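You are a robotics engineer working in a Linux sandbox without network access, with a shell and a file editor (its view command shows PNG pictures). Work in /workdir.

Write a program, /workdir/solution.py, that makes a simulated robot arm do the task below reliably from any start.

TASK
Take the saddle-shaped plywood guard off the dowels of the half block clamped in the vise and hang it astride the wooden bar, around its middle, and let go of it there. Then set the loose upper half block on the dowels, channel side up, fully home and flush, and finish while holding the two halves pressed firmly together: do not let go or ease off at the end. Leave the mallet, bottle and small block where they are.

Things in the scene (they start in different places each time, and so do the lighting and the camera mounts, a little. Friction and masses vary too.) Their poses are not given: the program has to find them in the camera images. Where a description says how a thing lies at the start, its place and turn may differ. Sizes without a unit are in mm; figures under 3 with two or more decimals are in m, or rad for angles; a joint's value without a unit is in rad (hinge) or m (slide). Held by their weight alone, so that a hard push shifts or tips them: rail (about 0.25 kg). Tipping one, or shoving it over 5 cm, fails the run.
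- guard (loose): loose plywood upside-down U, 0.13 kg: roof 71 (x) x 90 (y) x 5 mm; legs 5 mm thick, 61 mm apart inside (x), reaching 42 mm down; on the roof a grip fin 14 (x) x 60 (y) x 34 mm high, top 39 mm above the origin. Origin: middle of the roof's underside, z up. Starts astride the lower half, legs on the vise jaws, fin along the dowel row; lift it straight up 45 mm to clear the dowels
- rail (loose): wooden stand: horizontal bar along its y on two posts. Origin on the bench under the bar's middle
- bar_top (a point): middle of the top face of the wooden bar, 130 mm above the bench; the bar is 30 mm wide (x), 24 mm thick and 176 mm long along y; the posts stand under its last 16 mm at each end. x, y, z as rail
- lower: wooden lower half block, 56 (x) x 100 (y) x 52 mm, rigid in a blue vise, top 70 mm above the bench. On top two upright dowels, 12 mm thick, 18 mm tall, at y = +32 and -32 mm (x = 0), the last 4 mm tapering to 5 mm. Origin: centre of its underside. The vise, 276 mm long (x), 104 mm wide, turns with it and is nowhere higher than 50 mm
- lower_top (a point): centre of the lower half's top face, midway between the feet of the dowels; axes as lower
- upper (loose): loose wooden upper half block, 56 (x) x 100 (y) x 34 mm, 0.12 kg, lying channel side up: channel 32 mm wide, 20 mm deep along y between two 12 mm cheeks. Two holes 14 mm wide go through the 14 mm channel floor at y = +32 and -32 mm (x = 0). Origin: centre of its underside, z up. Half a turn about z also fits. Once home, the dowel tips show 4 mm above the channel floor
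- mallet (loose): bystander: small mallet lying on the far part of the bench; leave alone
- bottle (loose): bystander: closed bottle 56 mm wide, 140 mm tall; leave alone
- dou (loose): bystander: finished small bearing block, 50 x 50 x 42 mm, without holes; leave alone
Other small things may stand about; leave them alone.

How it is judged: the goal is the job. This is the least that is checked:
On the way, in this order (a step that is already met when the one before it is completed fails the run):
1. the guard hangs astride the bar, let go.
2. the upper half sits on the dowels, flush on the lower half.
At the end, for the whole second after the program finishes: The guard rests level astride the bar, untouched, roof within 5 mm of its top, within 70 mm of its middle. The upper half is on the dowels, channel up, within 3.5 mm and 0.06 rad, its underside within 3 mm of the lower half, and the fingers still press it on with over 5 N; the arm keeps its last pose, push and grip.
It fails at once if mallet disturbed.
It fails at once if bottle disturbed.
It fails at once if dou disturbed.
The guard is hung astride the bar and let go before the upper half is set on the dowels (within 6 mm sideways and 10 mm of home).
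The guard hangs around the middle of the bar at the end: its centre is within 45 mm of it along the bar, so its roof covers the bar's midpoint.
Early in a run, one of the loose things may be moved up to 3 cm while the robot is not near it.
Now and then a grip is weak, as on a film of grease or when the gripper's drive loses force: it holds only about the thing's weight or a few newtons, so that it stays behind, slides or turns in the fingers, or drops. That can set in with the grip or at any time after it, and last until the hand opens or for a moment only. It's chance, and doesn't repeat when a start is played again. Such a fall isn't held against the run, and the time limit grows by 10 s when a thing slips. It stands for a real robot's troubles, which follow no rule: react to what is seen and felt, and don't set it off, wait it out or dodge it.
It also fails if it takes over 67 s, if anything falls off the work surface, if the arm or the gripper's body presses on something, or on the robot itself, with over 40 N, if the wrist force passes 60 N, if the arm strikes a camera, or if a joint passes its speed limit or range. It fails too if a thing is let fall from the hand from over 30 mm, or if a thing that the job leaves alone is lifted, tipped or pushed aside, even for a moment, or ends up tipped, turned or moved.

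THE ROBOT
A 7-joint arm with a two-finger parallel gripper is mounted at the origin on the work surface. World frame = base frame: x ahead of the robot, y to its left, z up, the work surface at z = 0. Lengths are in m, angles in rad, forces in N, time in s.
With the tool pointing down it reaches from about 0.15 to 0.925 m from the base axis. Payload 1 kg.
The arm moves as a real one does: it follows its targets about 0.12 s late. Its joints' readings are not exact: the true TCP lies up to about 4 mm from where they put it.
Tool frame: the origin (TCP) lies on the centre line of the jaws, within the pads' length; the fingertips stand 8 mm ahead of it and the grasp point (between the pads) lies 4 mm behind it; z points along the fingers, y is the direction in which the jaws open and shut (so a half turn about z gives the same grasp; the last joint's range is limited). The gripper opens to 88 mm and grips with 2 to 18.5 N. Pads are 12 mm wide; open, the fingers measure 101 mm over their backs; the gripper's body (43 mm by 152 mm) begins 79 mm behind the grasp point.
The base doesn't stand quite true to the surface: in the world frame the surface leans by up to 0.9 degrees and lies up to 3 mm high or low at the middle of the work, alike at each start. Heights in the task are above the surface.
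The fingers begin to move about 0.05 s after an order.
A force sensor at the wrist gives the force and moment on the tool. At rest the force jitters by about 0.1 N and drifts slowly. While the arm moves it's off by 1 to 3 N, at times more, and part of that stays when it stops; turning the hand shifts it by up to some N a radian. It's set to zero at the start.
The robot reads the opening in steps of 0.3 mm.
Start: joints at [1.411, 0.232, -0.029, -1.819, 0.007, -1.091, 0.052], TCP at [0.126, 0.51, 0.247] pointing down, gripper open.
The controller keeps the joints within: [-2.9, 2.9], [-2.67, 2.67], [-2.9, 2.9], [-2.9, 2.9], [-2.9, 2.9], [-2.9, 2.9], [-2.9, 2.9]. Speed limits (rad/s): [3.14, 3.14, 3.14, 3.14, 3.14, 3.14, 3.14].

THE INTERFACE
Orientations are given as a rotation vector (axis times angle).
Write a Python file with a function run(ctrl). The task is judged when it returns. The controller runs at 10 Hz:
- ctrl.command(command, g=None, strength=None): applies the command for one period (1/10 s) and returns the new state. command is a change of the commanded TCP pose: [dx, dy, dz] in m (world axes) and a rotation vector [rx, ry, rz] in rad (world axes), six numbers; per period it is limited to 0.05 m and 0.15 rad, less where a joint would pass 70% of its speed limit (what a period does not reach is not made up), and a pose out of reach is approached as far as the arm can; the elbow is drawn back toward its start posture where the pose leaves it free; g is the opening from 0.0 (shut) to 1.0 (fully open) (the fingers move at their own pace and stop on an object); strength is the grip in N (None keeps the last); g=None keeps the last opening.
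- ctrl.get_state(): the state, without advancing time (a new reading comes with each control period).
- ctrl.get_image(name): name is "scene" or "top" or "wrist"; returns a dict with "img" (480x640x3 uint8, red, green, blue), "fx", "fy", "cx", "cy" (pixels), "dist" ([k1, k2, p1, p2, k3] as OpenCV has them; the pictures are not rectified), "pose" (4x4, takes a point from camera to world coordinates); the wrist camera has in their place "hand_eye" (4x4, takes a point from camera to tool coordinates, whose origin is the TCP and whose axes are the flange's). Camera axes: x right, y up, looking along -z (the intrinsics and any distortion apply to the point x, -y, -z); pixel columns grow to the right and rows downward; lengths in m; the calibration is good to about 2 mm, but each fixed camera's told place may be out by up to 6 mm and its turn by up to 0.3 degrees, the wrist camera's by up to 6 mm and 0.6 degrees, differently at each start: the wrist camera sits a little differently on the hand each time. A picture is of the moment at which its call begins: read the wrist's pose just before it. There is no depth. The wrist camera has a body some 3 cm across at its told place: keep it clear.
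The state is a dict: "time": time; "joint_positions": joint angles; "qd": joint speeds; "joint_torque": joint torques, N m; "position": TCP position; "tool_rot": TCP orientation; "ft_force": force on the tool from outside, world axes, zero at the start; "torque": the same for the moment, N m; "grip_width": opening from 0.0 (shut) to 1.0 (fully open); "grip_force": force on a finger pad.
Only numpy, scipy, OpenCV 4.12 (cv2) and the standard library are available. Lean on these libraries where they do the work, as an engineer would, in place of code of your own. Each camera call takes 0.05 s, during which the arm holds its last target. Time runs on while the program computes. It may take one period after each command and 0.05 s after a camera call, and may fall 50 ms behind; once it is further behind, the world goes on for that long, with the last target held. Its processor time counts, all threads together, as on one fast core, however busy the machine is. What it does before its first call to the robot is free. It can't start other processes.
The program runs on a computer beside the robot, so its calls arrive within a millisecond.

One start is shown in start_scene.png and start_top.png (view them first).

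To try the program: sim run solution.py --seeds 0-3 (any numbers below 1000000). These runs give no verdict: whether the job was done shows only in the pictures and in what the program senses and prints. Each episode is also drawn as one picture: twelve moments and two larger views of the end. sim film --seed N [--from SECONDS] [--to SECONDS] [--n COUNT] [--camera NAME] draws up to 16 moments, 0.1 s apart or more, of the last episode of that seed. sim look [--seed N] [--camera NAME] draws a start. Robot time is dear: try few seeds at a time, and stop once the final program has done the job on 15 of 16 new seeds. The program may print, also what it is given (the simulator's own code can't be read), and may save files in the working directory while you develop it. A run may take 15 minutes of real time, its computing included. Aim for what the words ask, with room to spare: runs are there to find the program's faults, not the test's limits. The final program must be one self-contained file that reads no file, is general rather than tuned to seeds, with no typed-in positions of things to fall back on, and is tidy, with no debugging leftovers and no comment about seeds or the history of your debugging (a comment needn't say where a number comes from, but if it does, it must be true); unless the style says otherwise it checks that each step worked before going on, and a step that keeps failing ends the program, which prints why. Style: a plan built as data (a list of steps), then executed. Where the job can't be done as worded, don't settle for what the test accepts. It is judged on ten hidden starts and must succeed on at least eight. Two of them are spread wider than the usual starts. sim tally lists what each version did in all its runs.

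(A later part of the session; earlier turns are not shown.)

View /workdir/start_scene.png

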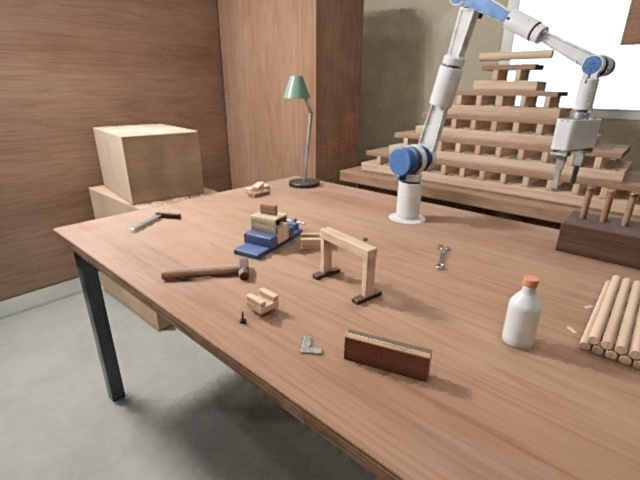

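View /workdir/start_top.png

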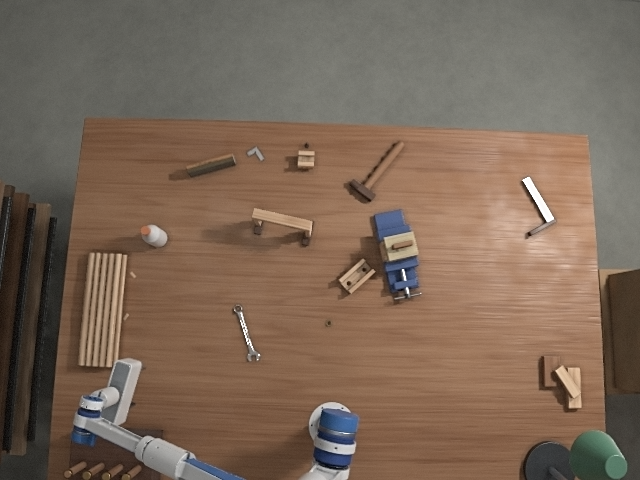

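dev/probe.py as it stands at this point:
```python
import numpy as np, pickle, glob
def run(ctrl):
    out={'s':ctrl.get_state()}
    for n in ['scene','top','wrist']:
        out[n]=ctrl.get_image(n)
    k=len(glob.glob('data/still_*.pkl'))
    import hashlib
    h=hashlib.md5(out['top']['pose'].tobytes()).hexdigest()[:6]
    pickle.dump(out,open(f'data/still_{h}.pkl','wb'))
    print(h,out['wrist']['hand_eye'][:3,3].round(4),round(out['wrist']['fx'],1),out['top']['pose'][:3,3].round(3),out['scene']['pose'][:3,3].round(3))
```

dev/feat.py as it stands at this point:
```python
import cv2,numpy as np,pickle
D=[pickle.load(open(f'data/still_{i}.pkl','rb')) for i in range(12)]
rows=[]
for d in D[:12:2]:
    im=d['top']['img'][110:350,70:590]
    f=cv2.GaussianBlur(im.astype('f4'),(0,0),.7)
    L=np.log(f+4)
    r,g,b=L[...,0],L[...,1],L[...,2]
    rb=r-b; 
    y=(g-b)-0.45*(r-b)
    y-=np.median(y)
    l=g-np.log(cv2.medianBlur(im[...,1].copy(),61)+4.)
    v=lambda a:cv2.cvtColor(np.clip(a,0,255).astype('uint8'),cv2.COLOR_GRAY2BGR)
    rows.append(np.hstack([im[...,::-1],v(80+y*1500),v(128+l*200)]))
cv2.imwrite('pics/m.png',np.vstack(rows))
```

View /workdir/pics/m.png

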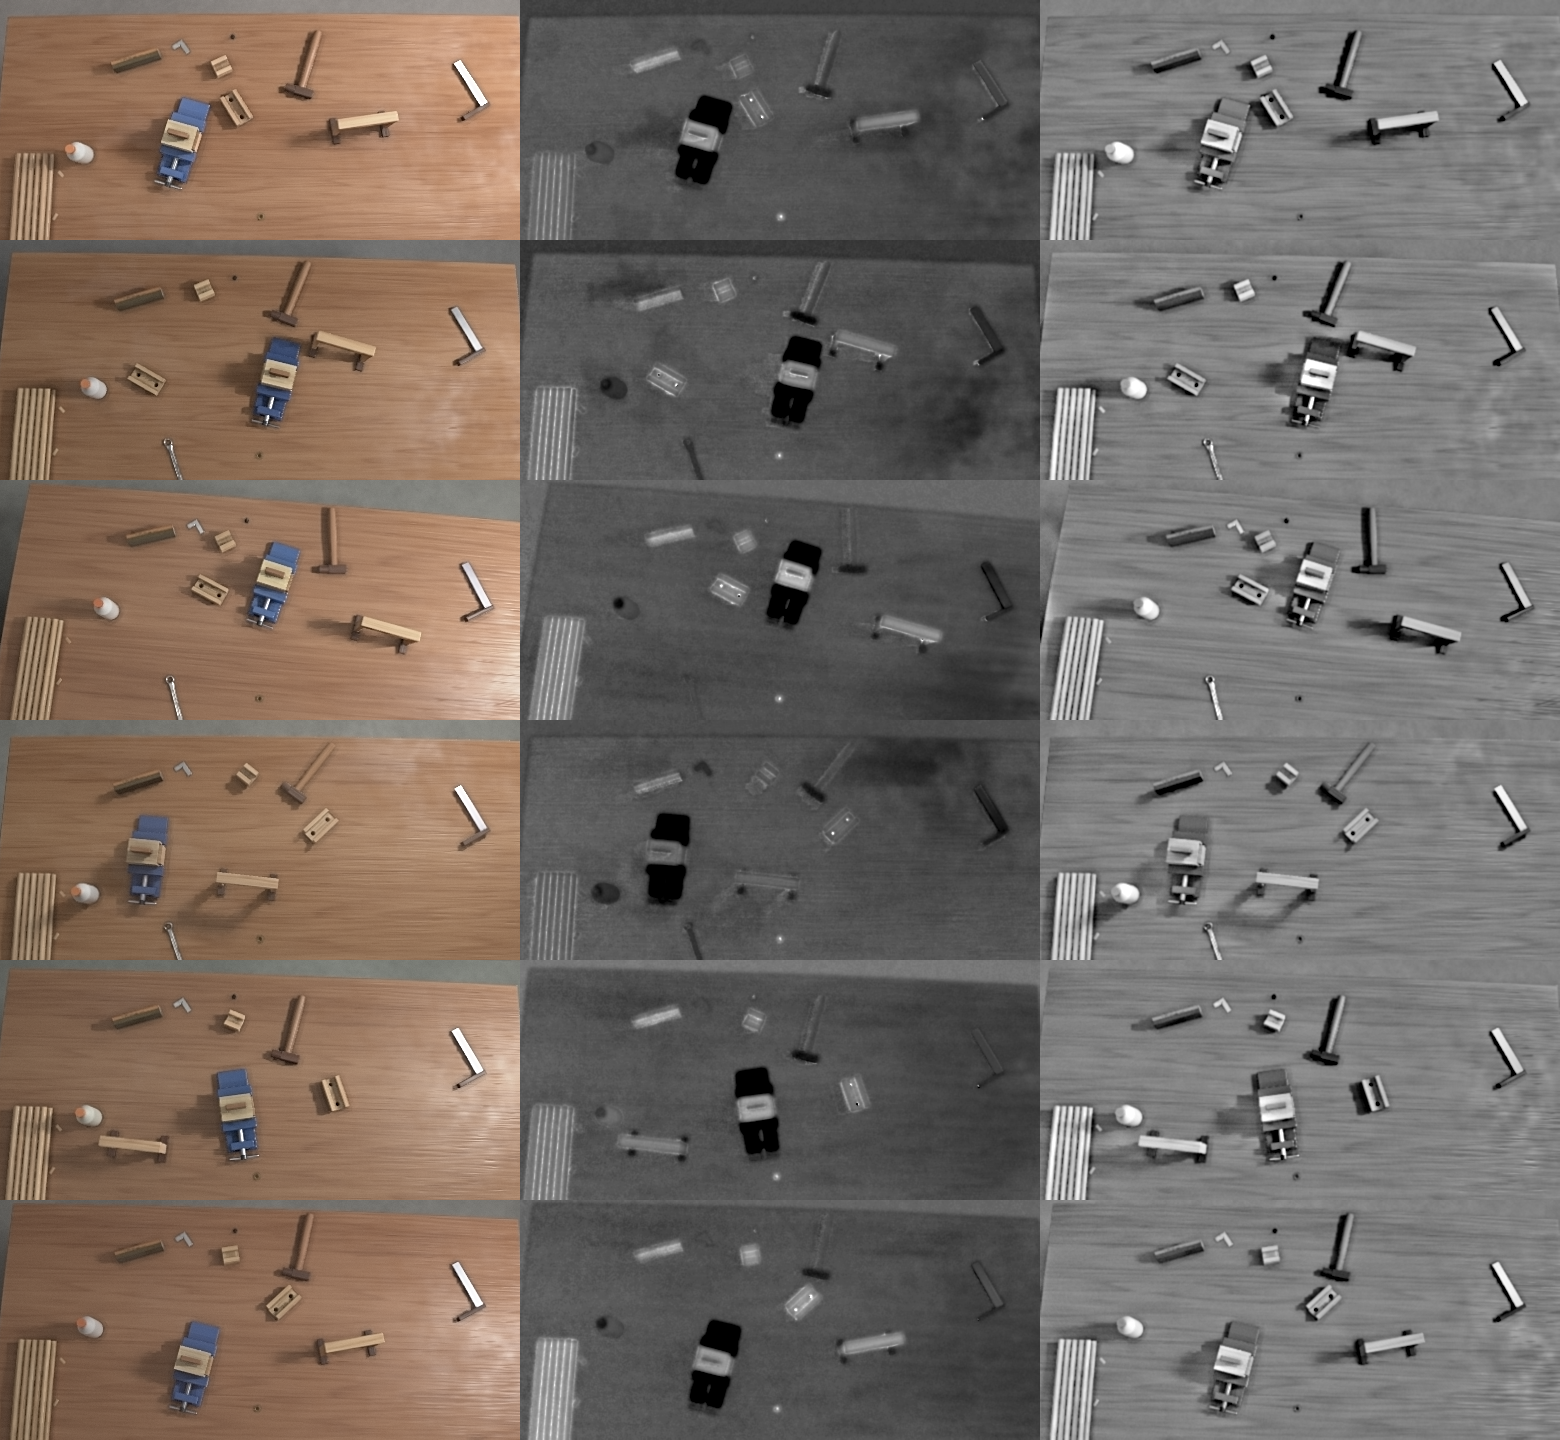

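```bash
cd /workdir; cat > dev/vis.py <<'E'
import cv2
import numpy as np
from scipy import ndimage
from scipy.optimize import least_squares
from scipy.spatial.transform import Rotation

MM = 1e-3

def frame(xyz=(0, 0, 0), rotvec=(0, 0, 0)):
    T = np.eye(4)
    T[:3, :3] = Rotation.from_rotvec(rotvec).as_matrix()
    T[:3, 3] = xyz
    return T

def upright(x, y, z, yaw):
    return frame((x, y, z), (0, 0, yaw))

def apply(T, points):
    return points @ T[:3, :3].T + T[:3, 3]

def yaw_of(T):
    return np.arctan2(T[1, 0], T[0, 0])

def wrap(a, period=2*np.pi):
    return (a + period / 2) % period - period / 2

class View:
    def __init__(self, shot, tool=None):
        self.K = np.array([[shot["fx"], 0, shot["cx"]], [0, shot["fy"], shot["cy"]], [0, 0, 1]])
        self.rgb = cv2.undistort(shot["img"], self.K, np.asarray(shot["dist"], float))
        self.log = np.log(cv2.GaussianBlur(self.rgb.astype(np.float32), (0, 0), 0.7) + 12)
        self.tool = tool
        mount = shot["pose"] if tool is None else tool @ shot["hand_eye"]
        self.pose = mount @ np.diag([1., -1, -1, 1])

    def project(self, points):
        p = apply(np.linalg.inv(self.pose), points) @ self.K.T
        return p[..., :2] / p[..., 2:]

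    def ortho(self, image, corner, shape, cell, z):
        grid = np.array([[cell, 0, corner[0]], [0, cell, corner[1]], [0, 0, z], [0, 0, 1]])
        H = self.K @ np.linalg.inv(self.pose)[:3] @ grid
        return cv2.warpPerspective(image, H, shape, flags=cv2.INTER_LINEAR | cv2.WARP_INVERSE_MAP,
                                   borderMode=cv2.BORDER_REPLICATE)

# cue: (bright patch, dark patch); patch = (x, y, z, size x, size y) mm
def mirrored(*cues):
    out = set()
    for cue in cues:
        for sx in (1, -1):
            for sy in (1, -1):
                out.add(tuple((sx * x, sy * y, *rest) for x, y, *rest in cue))
    return sorted(out)

UPPER_CUES = mirrored(
    ((22, 24, 34, 8, 44), (33, 24, 34, 6, 44)),
    ((22, 44, 34, 8, 8), (22, 56, 34, 8, 6)),
    ((0, 14, 14, 14, 14), (0, 32, 14, 7, 7)),
    ((22, 32, 34, 8, 14), (0, 32, 14, 7, 7)))
RAIL_CUES = mirrored(
    ((8, 22, 130, 10, 44), (21, 22, 130, 8, 44)),
    ((8, 66, 130, 10, 40), (21, 66, 130, 8, 40)),
    ((0, 80, 130, 24, 10), (0, 94, 130, 24, 8)),
    ((0, 60, 130, 24, 40), (38, 80, 10, 16, 12)))
GUARD_CUES = mirrored(
    ((29, 22, 5, 8, 40), (42, 22, 5, 8, 40)),
    ((20, 39, 5, 24, 8), (20, 51, 5, 24, 8)),
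    ((25, 15, 5, 12, 30), (0, 15, 39, 9, 26)))

def search(view, cues, centre, reach, base, yaws, cell, count=1, cap=0.25):
    reach = np.broadcast_to(reach, 2)
    pad = 0.11
    corner = np.asarray(centre) - reach - pad
    shape = tuple(int(n) for n in 2 * (reach + pad) / cell)
    light = np.ascontiguousarray(view.log[..., 1])
    pixel = (view.pose[2, 3] - base) / view.K[0, 0]
    light = cv2.GaussianBlur(light, (0, 0), max(0.3, 0.4 * cell / pixel))
    planes = {z: view.ortho(light, corner, shape, cell, base + z * MM) for z in {p[2] for c in cues for p in c}}
    m = int(pad / cell)
    best = None
    for yaw in yaws:
        c, s = np.cos(yaw), np.sin(yaw)
        means = {}
        def mean(x, y, z, w, h):
            if (z, w, h) not in means:
                r = int(np.hypot(w, h) * MM / cell / 2) + 1
                u, v = np.meshgrid(*[np.arange(-r, r + 1) * cell / MM] * 2)
                k = (np.clip((w / 2 - abs(c * u + s * v)) * MM / cell + .5, 0, 1)
                     * np.clip((h / 2 - abs(c * v - s * u)) * MM / cell + .5, 0, 1))
                means[z, w, h] = cv2.filter2D(planes[z], -1, (k / k.sum()).astype(np.float32))
            i, j = m + round((s * x + c * y) * MM / cell), m + round((c * x - s * y) * MM / cell)
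            return means[z, w, h][i:i + shape[1] - 2 * m, j:j + shape[0] - 2 * m]
        score = sum(np.tanh((mean(*a) - mean(*b)) / cap) for a, b in cues) / len(cues)
        if best is None:
            best, turn = score, np.full(score.shape, yaw)
        turn[score > best] = yaw
        best = np.maximum(best, score)
    found = []
    for _ in range(count):
        _, score, _, (j, i) = cv2.minMaxLoc(best)
        found.append((score, upright(*(corner + cell * (m + np.array([j, i]))), base, turn[i, j])))
        cv2.circle(best, (j, i), int(0.04 / cell), -1, -1)
    return found
E
cat > dev/t1.py <<'E'
import sys,time,pickle,glob; sys.path.insert(0,'dev')
from vis import *
rows=[]
for i in range(len(glob.glob('data/still_*'))):
    d=pickle.load(open(f'data/still_{i}.pkl','rb'))
    v=View(d['top']); im=v.rgb[...,::-1].copy()
    t=time.process_time();line=f'{i:2d}'
    for n,c,b,(w,h,z) in (('up',UPPER_CUES,0,(28,50,34)),('rail',RAIL_CUES,0,(15,88,130)),('gd',GUARD_CUES,.092,(35,45,5))):
        f=search(v,c,(.55,0),(.3,.55),b,np.radians(np.arange(-90,90,6)),.003,2)
        T=f[0][1]
        line+=f' | {n} {f[0][0]:.2f} {f[1][0]:.2f} ({T[0,3]:.3f},{T[1,3]:.3f},{np.degrees(yaw_of(T)):.0f})'
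        cv2.polylines(im,[v.project(apply(T,np.array([[w,h,z],[-w,h,z],[-w,-h,z],[w,-h,z]])*MM)).round().astype('i4')],True,(0,255,0))
    print(line,round(time.process_time()-t,2))
    rows.append(im[110:350,70:590])
cv2.imwrite('pics/m.png',np.vstack([np.hstack(rows[i:i+3]) for i in range(0,len(rows),3)]))
E
python3 dev/t1.py
```

View /workdir/pics/m.png

```text
 0 | up 0.96 0.62 (0.635,0.090,-60) | rail 0.93 0.62 (0.575,-0.285,6) | gd 0.94 0.67 (0.539,0.255,-18) 2.51
 1 | up 0.97 0.60 (0.596,0.081,-72) | rail 0.95 0.66 (0.530,0.240,-6) | gd 0.80 0.49 (0.533,-0.162,12) 2.61
 2 | up 0.93 0.70 (0.536,0.366,-30) | rail 0.85 0.65 (0.638,-0.228,-12) | gd 0.98 0.60 (0.545,-0.036,-12) 2.78
 3 | up 0.98 0.70 (0.473,0.039,-36) | rail 0.96 0.69 (0.602,0.171,-12) | gd 0.95 0.74 (0.521,-0.327,0) 2.67
 4 | up 0.95 0.69 (0.620,0.195,-24) | rail 0.87 0.59 (0.524,-0.345,-12) | gd 0.96 0.64 (0.665,0.000,-12) 2.82
 5 | up 0.98 0.61 (0.482,-0.339,-6) | rail 0.96 0.60 (0.509,-0.066,-18) | gd 0.87 0.63 (0.419,0.261,-6) 2.79
 6 | up 0.90 0.54 (0.650,-0.171,42) | rail 0.90 0.62 (0.467,0.051,-6) | gd 0.75 0.45 (0.545,0.360,0) 2.73
 7 | up 0.97 0.70 (0.629,0.024,-66) | rail 0.96 0.58 (0.590,-0.333,12) | gd 0.93 0.78 (0.479,0.237,-6) 2.92
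 8 | up 0.93 0.68 (0.560,-0.222,-72) | rail 0.90 0.69 (0.386,0.369,-6) | gd 0.94 0.68 (0.500,0.078,6) 3.05
 9 | up 0.95 0.64 (0.668,0.051,-72) | rail 0.89 0.53 (0.581,-0.177,12) | gd 0.95 0.71 (0.404,0.204,6) 2.97
10 | up 0.93 0.60 (0.632,-0.057,42) | rail 0.93 0.58 (0.497,-0.255,12) | gd 0.91 0.65 (0.434,0.213,-12) 2.74
11 | up 0.95 0.67 (0.374,-0.318,-66) | rail 0.97 0.73 (0.488,0.366,-12) | gd 0.93 0.71 (0.464,-0.087,-18) 2.77
```

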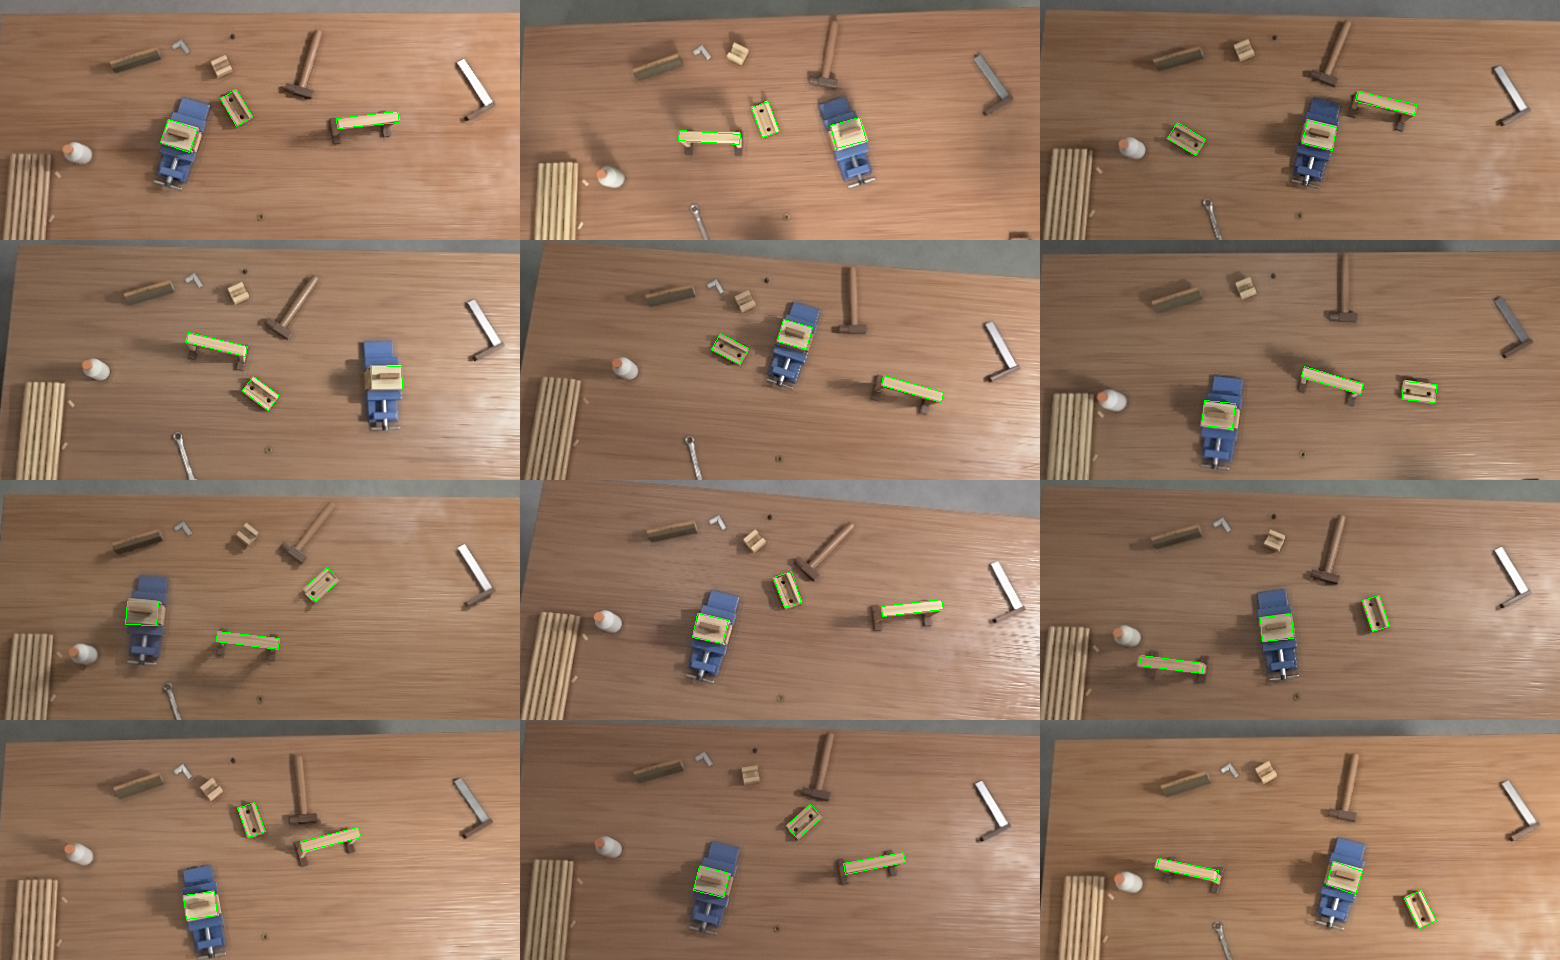

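```bash
cd /workdir; cat > dev/collect_body.py <<'E'

import pickle,hashlib
cv2.setNumThreads(1)
def tool_pose(s): return frame(s['position'],s['tool_rot'])
def down(x,y,z,yaw): return upright(x,y,z,yaw)@frame(rotvec=(np.pi,0,0))
def run(ctrl):
    log=[];shots=[]
    def cmd(d,**k):
        s=ctrl.command(d,**k); log.append((np.array(d),s)); return s
    st={'yaw':yaw_of(tool_pose(ctrl.get_state()))}
    def move(x,y,z,yaw):
        s=ctrl.get_state(); d=np.r_[np.array([x,y,z])-s['position'],0,0,yaw-st['yaw']]
        n=int(max(np.linalg.norm(d[:3])/.035,abs(d[5])/.13)*1.5)+3
        u=np.linspace(0,1,n+1); w=np.diff(u*u*(3-2*u))
        for k in w: cmd(d*k)
        st['yaw']=yaw
        for k in range(4): s=cmd(np.zeros(6))
        e=down(x,y,z,yaw)@np.linalg.inv(tool_pose(s))
        print(round(s['time'],1),'err',((np.array([x,y,z])-s['position'])*1e3).round(2),np.degrees(Rotation.from_matrix(e[:3,:3]).as_rotvec()).round(2),'q',s['joint_positions'].round(2),'rel',round(yaw-np.arctan2(y,x),2),'F',s['ft_force'].round(2))
    def snap(tag):
        s=ctrl.get_state(); shots.append((tag,s,ctrl.get_image('wrist')))
    top=ctrl.get_image('top'); v=View(top); P={}
    for n,c,b in (('upper',UPPER_CUES,0),('rail',RAIL_CUES,0),('guard',GUARD_CUES,.092)):
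        P[n]=search(v,c,(.55,0),(.25,.5),b,np.radians(np.arange(-90,90,7.5)),.004)[0][1]
    print(ctrl.get_state()['time'])
    for n,z in (('guard',.21),('rail',.26),('upper',.2)):
        x,y=P[n][:2,3]; az=np.arctan2(y,x); yaw=az+wrap(yaw_of(P[n])+np.pi/2-az,np.pi)
        move(x,y,max(z,.22),yaw); snap(n)
        if n=='guard':
            y2=yaw-np.pi*np.sign(yaw-az)
            move(x,y,.22,(yaw+y2)/2); snap(n)
            move(x,y,.22,y2); snap(n)
    pickle.dump((P,top,shots,log),open('data/coll_'+hashlib.md5(top['pose'].tobytes()).hexdigest()[:6]+'.pkl','wb'))
E
cat dev/vis.py dev/collect_body.py > dev/collect.py; time sim run dev/collect.py --seeds 0,6 || sim run dev/collect.py --seeds 0-1; ls data pics
```

```text
seed 0: ran (15.57 s, 0.37 s of it while the program computed)
  peaks (forces smoothed over 0.04 s; joint_speed as a share of its limit): {'wrist_N': 0.31, 'joint_speed': 0.34}
  printed:
    0.4167
    3.1 err [-0.34 -0.64  0.15] [ 0.02 -0.03 -0.06] q [ 0.61  0.4  -0.15 -1.66  0.07 -1.08 -0.87] rel 0.87 F [ 0.21 -0.02 -0.26]
    5.7 err [ 0.37  0.58 -0.28] [ 0.   -0.   -0.01] q [ 0.68  0.42 -0.25 -1.65  0.11 -1.09  0.66] rel -0.7 F [ 1.04 -1.5   0.13]
    8.2 err [-0.    0.04 -0.  ] [-0.  0. -0.] q [ 0.71  0.43 -0.29 -1.64  0.14 -1.09  2.21] rel -2.27 F [-0.57 -2.52  0.11]
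    11.3 err [-0.78 -0.21  0.6 ] [-0.01 -0.03 -0.07] q [-0.32  0.45 -0.13 -1.5   0.06 -1.2   0.98] rel -0.98 F [-0.18 -2.46 -0.09]
    14.2 err [ 1.08  0.28 -0.31] [ 0.01 -0.01 -0.  ] q [ 0.    0.42  0.25 -1.61 -0.11 -1.12 -0.24] rel 0.38 F [ 0.68 -0.49  0.09]
seed 6: ran (17.21 s, 0.51 s of it while the program computed)
  peaks (forces smoothed over 0.04 s; joint_speed as a share of its limit): {'wrist_N': 0.28, 'joint_speed': 0.43}
  printed:
    0.5583
    3.2 err [-0.09 -0.58  0.15] [ 0.02 -0.03 -0.07] q [ 0.68  0.49 -0.07 -1.52  0.04 -1.13 -0.84] rel 0.86 F [-0.18  0.39  0.05]
    5.7 err [ 0.08  0.49 -0.6 ] [ 0.   -0.01 -0.01] q [ 0.77  0.51 -0.21 -1.5   0.11 -1.14  0.67] rel -0.71 F [ 0.27 -0.88  0.07]
    8.3 err [ 0.01  0.05 -0.01] [-0. -0. -0.] q [ 0.81  0.52 -0.26 -1.49  0.14 -1.14  2.22] rel -2.28 F [-0.53 -1.51  0.06]
    12.6 err [ 0.59  0.4  -0.23] [0.   0.03 0.02] q [ 0.15  0.11  0.02 -1.93 -0.   -1.1  -1.26] rel 1.33 F [-0.08 -0.23  0.28]
    15.9 err [-1.24 -0.29  0.21] [ 0.01 -0.01 -0.01] q [-0.08  0.54 -0.2  -1.46  0.11 -1.16  0.49] rel -0.53 F [ 0.15 -1.19 -0.06]
seed 0 drawn, picture: /workdir/pics/film_15_0.png
seed 6 drawn, picture: /workdir/pics/film_15_6.png
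2 run
data:
coll_761912.pkl
coll_88058b.pkl
probe.pkl
still_0.pkl
still_1.pkl
still_10.pkl
still_11.pkl
still_2.pkl
still_3.pkl
still_4.pkl
still_5.pkl
still_6.pkl
still_7.pkl
still_8.pkl
still_9.pkl

pics:
film_15_0.png
film_15_6.png
look_1.png
look_2.png
look_3.png
look_4.png
look_5.png
look_6.png
look_7.png
look_8.png
m.png
m2.png
w0.png

real	0m23.454s
user	0m0.044s
sys	0m0.012s
```

```bash
cd /workdir; cat > dev/t2.py <<'E'
import sys,time,pickle,glob; sys.path.insert(0,'dev')
from vis import *
ims=[]
for f in ('761912','88058b'):
    P,top,shots,log=pickle.load(open(f'data/coll_{f}.pkl','rb'))
    for k in (0,3,4):
        tag,s,shot=shots[k]
        v=View(shot,frame(s['position'],s['tool_rot'])); im=v.rgb[...,::-1].copy()
        for y in (-44,44):
            cv2.polylines(im,[v.project(apply(v.tool,np.array([[6,y,8],[-6,y,8],[-6,y,-16],[6,y,-16]])*MM)).round().astype('i4')],True,(0,255,0))
        ims.append(im)
cv2.imwrite('pics/m.png',np.vstack([np.hstack([ims[i],ims[i+3]]) for i in range(3)]))
p=np.array([s['position'] for d,s in log]);c=np.cumsum([d[:3] for d,s in log],0)
np.set_printoptions(precision=2,suppress=True,linewidth=150)
for i in range(0,32): print(i,(c[i]+[.1261,.5096,.2461]-p[i])*1e3,log[i][1]['ft_force'],log[i][1]['torque']*10)
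E
python3 dev/t2.py
```

View /workdir/pics/m.png

View /workdir/pics/film_15_0.png

```text
0 [ 2.49 -0.92 -0.21] [ 0.02  0.06 -0.11] [ 0.13  0.09 -0.06]
1 [ 8.   -3.16 -0.66] [-0.9  -0.09  0.8 ] [ 0.18  0.21 -0.03]
2 [12.69 -5.64 -1.43] [-0.08  0.21  0.46] [-0.1   0.19 -0.05]
3 [16.45 -7.09 -1.78] [-0.63  0.66 -0.57] [-0.09  0.31 -0.16]
4 [20.06 -8.18 -2.3 ] [-0.38 -0.11 -0.78] [ 0.05  0.31 -0.1 ]
5 [23.37 -9.43 -3.26] [0.78 0.32 0.48] [ 0.12  0.17 -0.08]
6 [26.41 -9.86 -3.08] [ 0.8  -0.67  0.83] [ 0.17  0.17 -0.05]
7 [29.03 -9.98 -2.65] [ 0.52 -0.12  0.02] [0.08 0.12 0.07]
8 [ 30.84 -10.69  -2.8 ] [0.6  0.73 0.52] [0.01 0.22 0.02]
9 [ 32.12 -11.2   -2.92] [ 0.15 -1.09  1.4 ] [-0.07  0.19  0.01]
10 [ 32.8  -11.56  -2.98] [-1.24 -0.24  0.43] [0.06 0.04 0.01]
11 [ 32.85 -11.81  -3.02] [-0.05  0.16  0.28] [ 0.06  0.12 -0.15]
12 [ 32.47 -11.65  -3.01] [-0.71 -0.01 -0.15] [ 0.21  0.04 -0.04]
13 [ 31.53 -11.26  -2.95] [-0.55 -0.07 -0.8 ] [-0.18 -0.    0.04]
14 [ 30.02 -10.63  -2.85] [-0.57  0.03 -0.24] [ 0.04 -0.04 -0.26]
15 [27.44 -9.07 -2.81] [0.17 0.55 0.25] [-0.   -0.    0.03]
16 [24.23 -7.05 -2.74] [-0.41 -0.   -0.13] [-0.06 -0.06 -0.04]
17 [21.13 -5.75 -2.51] [-0.69  0.52  0.11] [-0.03 -0.07 -0.01]
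18 [17.59 -4.41 -2.21] [ 0.04 -0.16  0.35] [-0.04 -0.11  0.04]
19 [13.49 -2.96 -1.86] [ 0.33 -0.31  0.43] [-0.27  0.1  -0.17]
20 [ 8.96 -2.09 -1.34] [0.22 0.21 0.93] [-0.06 -0.14 -0.11]
21 [ 4.01 -0.8  -0.78] [ 0.04 -0.15 -0.31] [ 0.08 -0.06 -0.03]
22 [ 0.8   0.07 -0.45] [-0.12 -0.06 -0.01] [-0.07 -0.11  0.1 ]
23 [ 0.26 -0.04 -0.31] [-0.23 -0.21 -0.15] [-0.12 -0.01  0.05]
24 [ 0.13 -0.4  -0.1 ] [-0.12  0.09  0.1 ] [-0.08  0.02 -0.  ]
25 [-0.1 -0.6  0.1] [-0.18  0.39  0.05] [-0.01  0.03 -0.04]
26 [-0.45 -0.67 -0.16] [ 0.01  0.06 -0.05] [ 0.04  0.   -0.18]
27 [-0.45 -0.47 -0.43] [-0.36  0.42  0.12] [-0.04  0.11  0.09]
28 [-0.3  -0.42 -0.4 ] [ 0.29 -0.01 -0.33] [ 0.07 -0.2   0.03]
29 [ 0.05 -0.59 -0.51] [-0.28 -0.23  0.3 ] [-0.09 -0.   -0.08]
30 [ 0.33 -0.08 -0.83] [-0.34 -0.01 -0.09] [ 0.09 -0.06  0.05]
31 [ 0.63  0.3  -0.93] [-0.19 -0.34  0.09] [ 0.02  0.01 -0.05]
```

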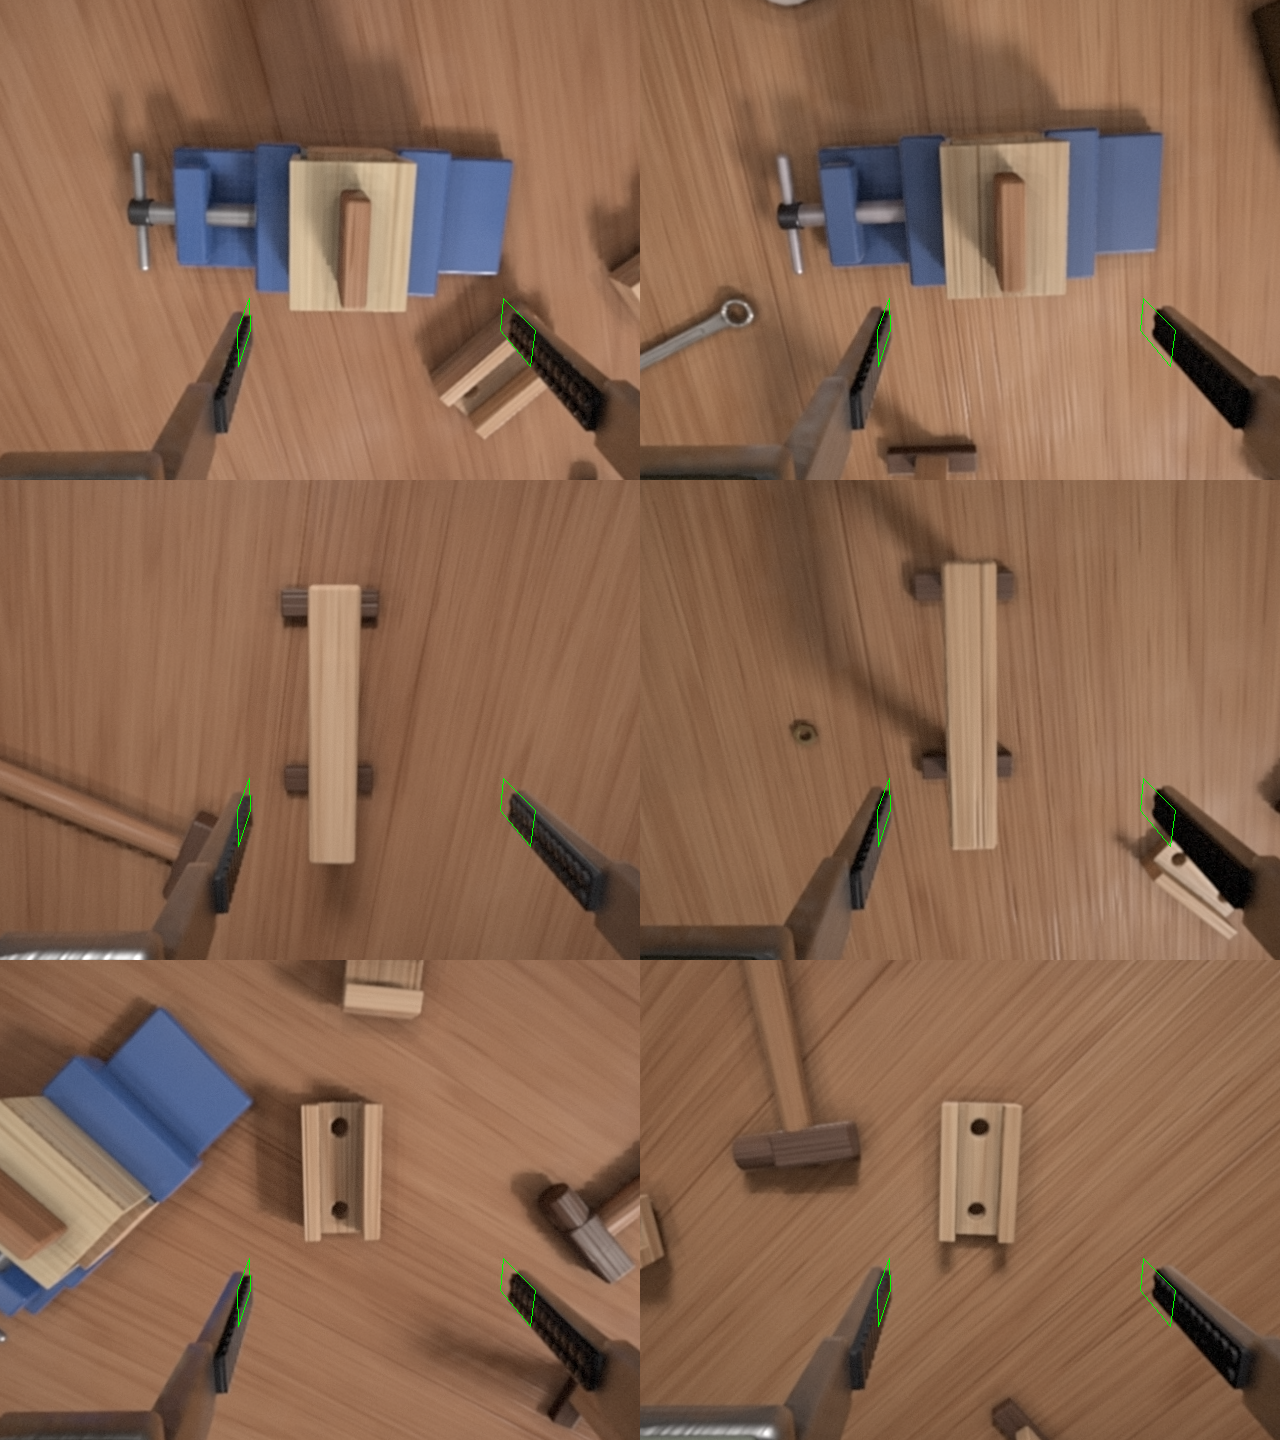

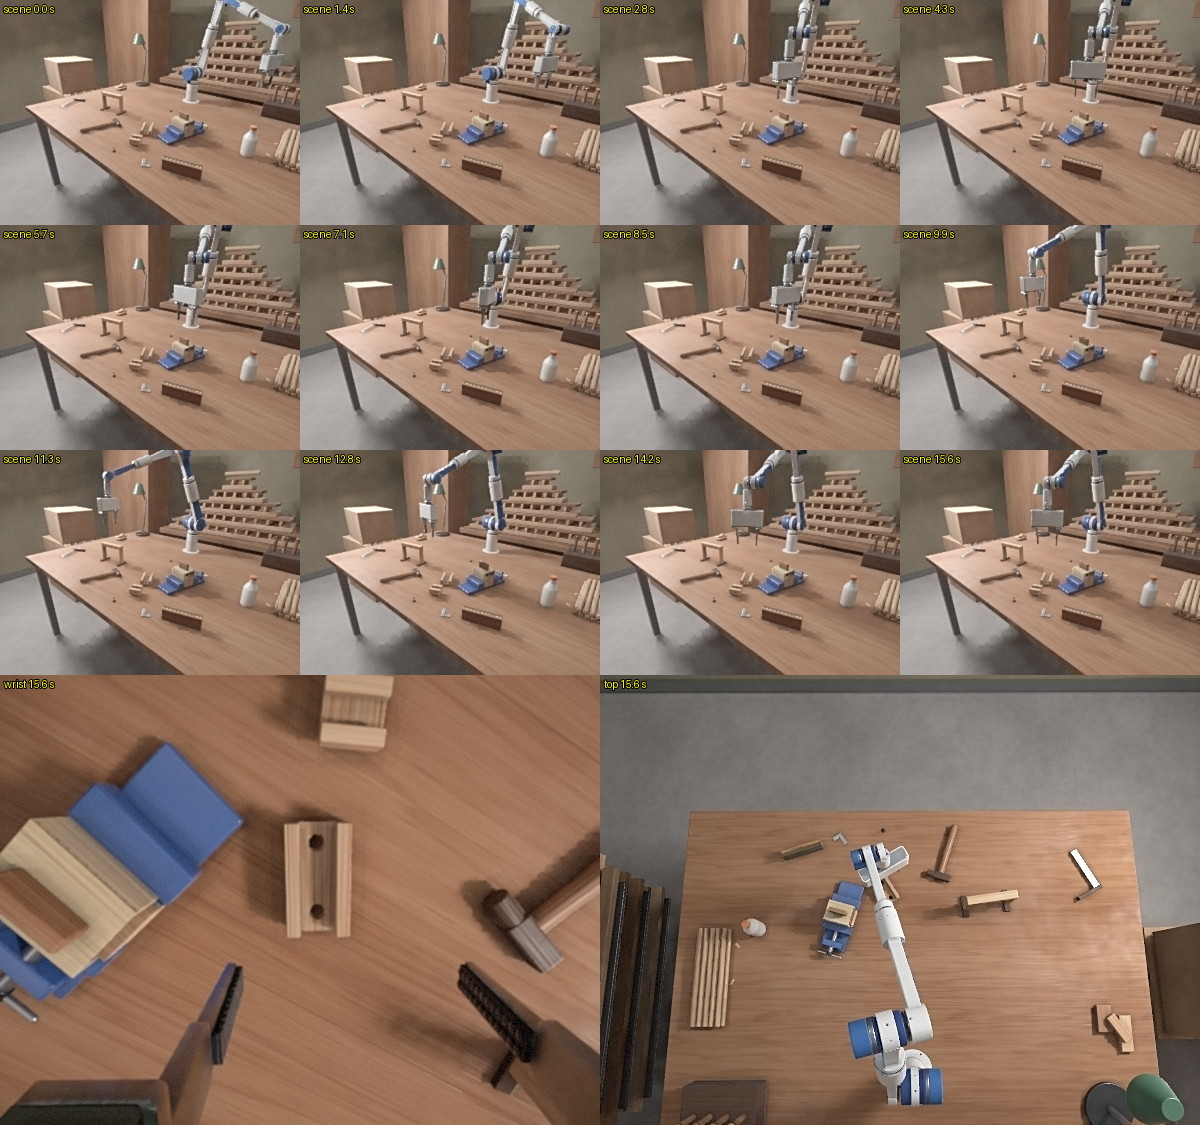

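```bash
cd /workdir; cat >> dev/vis.py <<'E'

class Model:
    """boxes: (x0,x1,y0,y1,z0,z1) mm; rings: (x,y,z,r)"""
    def __init__(self, boxes, rings=(), step=4, above=-np.inf):
        b = np.array(boxes, float).reshape(-1, 3, 2)
        self.lo, self.hi = b[..., 0] * MM, b[..., 1] * MM
        points, tangents = [], []
        for box in b:
            for a in range(3):
                u, v = np.eye(3)[[(a + 1) % 3, (a + 2) % 3]]
                along = np.arange(box[a, 0] + 2.5, box[a, 1] - 2, step)[:, None] * np.eye(3)[a]
                for p in box[(a + 1) % 3]:
                    for q in box[(a + 2) % 3]:
                        line = (along + p * u + q * v) * MM
                        solid = sum(self.contains(line + 0.1 * MM * (i * u + j * v)).astype(int) for i in (1, -1) for j in (1, -1))
                        line = line[(solid == 1) & (line[:, 2] >= above * MM)]
                        points += list(line)
                        tangents += [np.eye(3)[a]] * len(line)
        for x, y, z, r in rings:
            for t in np.linspace(0, 2 * np.pi, 20, endpoint=False):
                points.append(MM * np.array([x + r * np.cos(t), y + r * np.sin(t), z]))
                tangents.append([-np.sin(t), np.cos(t), 0])
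        self.points, self.tangents = np.array(points), np.array(tangents)

    def contains(self, p):
        return ((p[:, None] > self.lo) & (p[:, None] < self.hi)).all(2).any(1)

    def hides(self, pose, eye, points, margin=-0.2 * MM):
        inv = np.linalg.inv(pose)
        eye = apply(inv, eye)
        ray = (apply(inv, points) - eye)[:, None] + 1e-12
        a, b = (self.lo - margin - eye) / ray, (self.hi + margin - eye) / ray
        enter, leave = np.minimum(a, b).max(2), np.maximum(a, b).min(2)
        return ((enter < leave) & (enter < 1) & (leave > 0)).any(1)

UPPER = Model([(-28, 28, -50, 50, 0, 14), (-28, -16, -50, 50, 14, 34), (16, 28, -50, 50, 14, 34)],
              [(0, 32, 14, 7), (0, -32, 14, 7)], above=1)
GUARD = Model([(-35.5, 35.5, -45, 45, 0, 5), (-35.5, -30.5, -45, 45, -42, 0), (30.5, 35.5, -45, 45, -42, 0), (-7, 7, -30, 30, 5, 39)], above=1)
RAIL = Model([(-15, 15, -88, 88, 106, 130)],above=107)
LOWER = Model([(-28, 28, -50, 50, 18, 70)], above=55)

def hand(opening):
    y = opening * 44
    return Model([(-7, 7, y, y + 7, -40, 8), (-7, 7, -y - 7, -y, -40, 8),
                  (-12, 12, y, y + 16, -85, -35), (-12, 12, -y - 16, -y, -85, -35), (-22, 22, -76, 76, -140, -72)])

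def match_edges(view, model, pose, reach, blockers=()):
    eye = view.pose[:3, 3]
    world = apply(pose, model.points)
    pixel = view.project(world)
    tangent = view.project(apply(pose, model.points + MM * model.tangents)) - pixel
    size = np.linalg.norm(tangent, axis=1)
    tangent /= size[:, None] + 1e-9
    seen = ~model.hides(pose, eye, world) & (size > 0.5 * size.max()) & (np.abs(pixel - (320, 240)) < (312, 232)).all(1)
    for other, at in blockers:
        seen &= ~other.hides(at, eye, world, 3 * MM)
    pixel, tangent = pixel[seen], tangent[seen]
    normal = tangent[:, ::-1] * (1, -1)
    steps = np.arange(-reach - 1.5, reach + 1.6, 0.5)
    profile = 0
    for side in (-2, 0, 2):
        at = ((pixel + side * tangent)[:, None] + steps[:, None] * normal[:, None]).astype(np.float32)
        profile = profile + cv2.remap(view.log, at, None, cv2.INTER_LINEAR, borderMode=cv2.BORDER_REPLICATE) / 3
    slope = profile[:, 2:] - profile[:, :-2]
    grey = slope.mean(2, keepdims=True)
    strength = np.linalg.norm(grey + 3 * (slope - grey), axis=2)
    steps = steps[1:-1]
    peak = np.zeros_like(strength)
    mid = strength[:, 1:-1]
    peak[:, 1:-1] = mid * ((mid >= strength[:, :-2]) & (mid >= strength[:, 2:]))
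    k = np.clip((np.sqrt(peak) * np.exp(-0.5 * (steps / reach) ** 2)).argmax(1), 1, len(steps) - 2)
    a, b, c = (strength[np.arange(len(k)), k + d] for d in (-1, 0, 1))
    shift = steps[k] + 0.25 * np.clip((c - a) / (2 * b - a - c + 1e-9), -1, 1)
    weight = np.clip((peak[np.arange(len(k)), k] - 0.03) / 0.08, 0, 1)
    return model.points[seen], normal, pixel + shift[:, None] * normal, weight

def fit(view, model, guess, slack, blockers=(), reaches=(7, 5, 3, 2)):
    slack = np.asarray(slack, float)
    moved = lambda x: guess @ frame(x[:3] * slack[:3], x[3:] * slack[3:])
    x = np.zeros(6)
    for reach in reaches:
        points, normal, found, weight = match_edges(view, model, moved(x), reach, blockers)
        gap = lambda x: ((view.project(apply(moved(x), points)) - found) * normal).sum(1)
        def cost(x):
            r = gap(x); s=reach/4
            return np.r_[weight * s * np.sign(r) * np.sqrt(np.log1p((r / s) ** 2)), 2 * x]
        x = least_squares(cost, x, method='lm', max_nfev=60, xtol=1e-3,ftol=1e-3).x
    return moved(x), np.mean((np.abs(gap(x)) < 1.2) & (weight > 0.2))

def draw(view,model,pose,blockers=(),im=None):
    if im is None: im=cv2.resize(view.rgb[...,::-1],None,fx=2,fy=2,interpolation=cv2.INTER_CUBIC)
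    p,n,f,w=match_edges(view,model,pose,2,blockers)
    q=view.project(apply(pose,p))
    for a,b,k in zip(q,f,w):
        ok=k>.2 and np.linalg.norm(a-b)<1.2
        cv2.circle(im,tuple((a*2+.5).round().astype(int)),1,(0,255,0) if ok else (0,0,255),-1)
    return im
E
cat > dev/t3.py <<'E'
import sys,time,pickle,glob; sys.path.insert(0,'dev')
from vis import *
np.set_printoptions(precision=2,suppress=True,linewidth=150)
ims=[]
for f in ('761912','88058b'):
    P,top,shots,log=pickle.load(open(f'data/coll_{f}.pkl','rb'))
    for k in range(5):
        tag,s,shot=shots[k]
        v=View(shot,frame(s['position'],s['tool_rot']))
        cues,M={'guard':(GUARD_CUES,GUARD),'rail':(RAIL_CUES,RAIL),'upper':(UPPER_CUES,UPPER)}[tag]
        t=time.process_time()
        sc,g=search(v,cues,P[tag][:2,3],.045,P[tag][2,3],yaw_of(P[tag])+np.radians(np.arange(-15,16,3)),.002)[0]
        t1=time.process_time()
        bl=[(hand(1),v.tool)]
        T,q=fit(v,M,g,[.01,.01,.01,.01,.01,.1],bl)
        print(tag,round(sc,2),round(q,2),P[tag][:3,3]*1e3,g[:3,3]*1e3,T[:3,3]*1e3,np.degrees([yaw_of(g),yaw_of(T),*T[:2,2]]),'tool yaw',round(np.degrees(yaw_of(v.tool))),round(t1-t,2),round(time.process_time()-t1,2))
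        if k in(0,3,4): ims.append(draw(v,M,T,bl)[140:780,400:950])
cv2.imwrite('pics/m.png',np.vstack([np.hstack(ims[:3]),np.hstack(ims[3:])]))
E
python3 dev/t3.py
```

View /workdir/pics/m.png

```text
guard 0.93 0.91 [538. 254.  92.] [533. 251.  92.] [535.87 252.88  98.43] [-12.   -15.92   0.05  -0.13] tool yaw 75 0.06 0.02
guard 0.9 0.79 [538. 254.  92.] [531. 257.  92.] [533.04 256.98  98.04] [-12.   -15.86   0.2   -0.13] tool yaw -15 0.07 0.02
guard 0.92 0.94 [538. 254.  92.] [535. 263.  92.] [537.32 258.98  99.34] [-12.   -16.12   0.18  -0.09] tool yaw -105 0.06 0.02
rail 0.97 0.99 [ 574. -286.    0.] [ 585. -271.    0.] [ 583.97 -269.65    1.23] [ 7.5   7.49 -0.   -0.04] tool yaw -82 0.11 0.01
upper 0.96 0.92 [634.  90.   0.] [627.  91.   0.] [629.66  92.29   6.45] [-57.   -58.97   0.02   0.05] tool yaw 30 0.04 0.02
guard 0.8 0.88 [546. 358.  92.] [551. 363.  92.] [553.19 365.07  99.63] [-1.5  -4.9  -0.22 -0.08] tool yaw 83 0.06 0.02
guard 0.71 0.62 [546. 358.  92.] [549. 365.  92.] [551.73 365.23 100.92] [-4.5  -5.28  0.01 -0.07] tool yaw -7 0.06 0.02
guard 0.78 0.8 [546. 358.  92.] [549. 369.  92.] [552.05 366.18 101.9 ] [-4.5  -5.35 -0.01  0.09] tool yaw -97 0.06 0.02
rail 0.9 0.91 [466.  50.   0.] [453.  45.   0.] [453.52  48.04  -4.22] [-4.5  -6.02  0.   -0.02] tool yaw 82 0.11 0.02
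upper 0.94 0.86 [ 646. -170.    0.] [ 649. -165.    0.] [ 648.98 -163.2     4.45] [42.   43.42  0.05 -0.04] tool yaw -45 0.04 0.02
```

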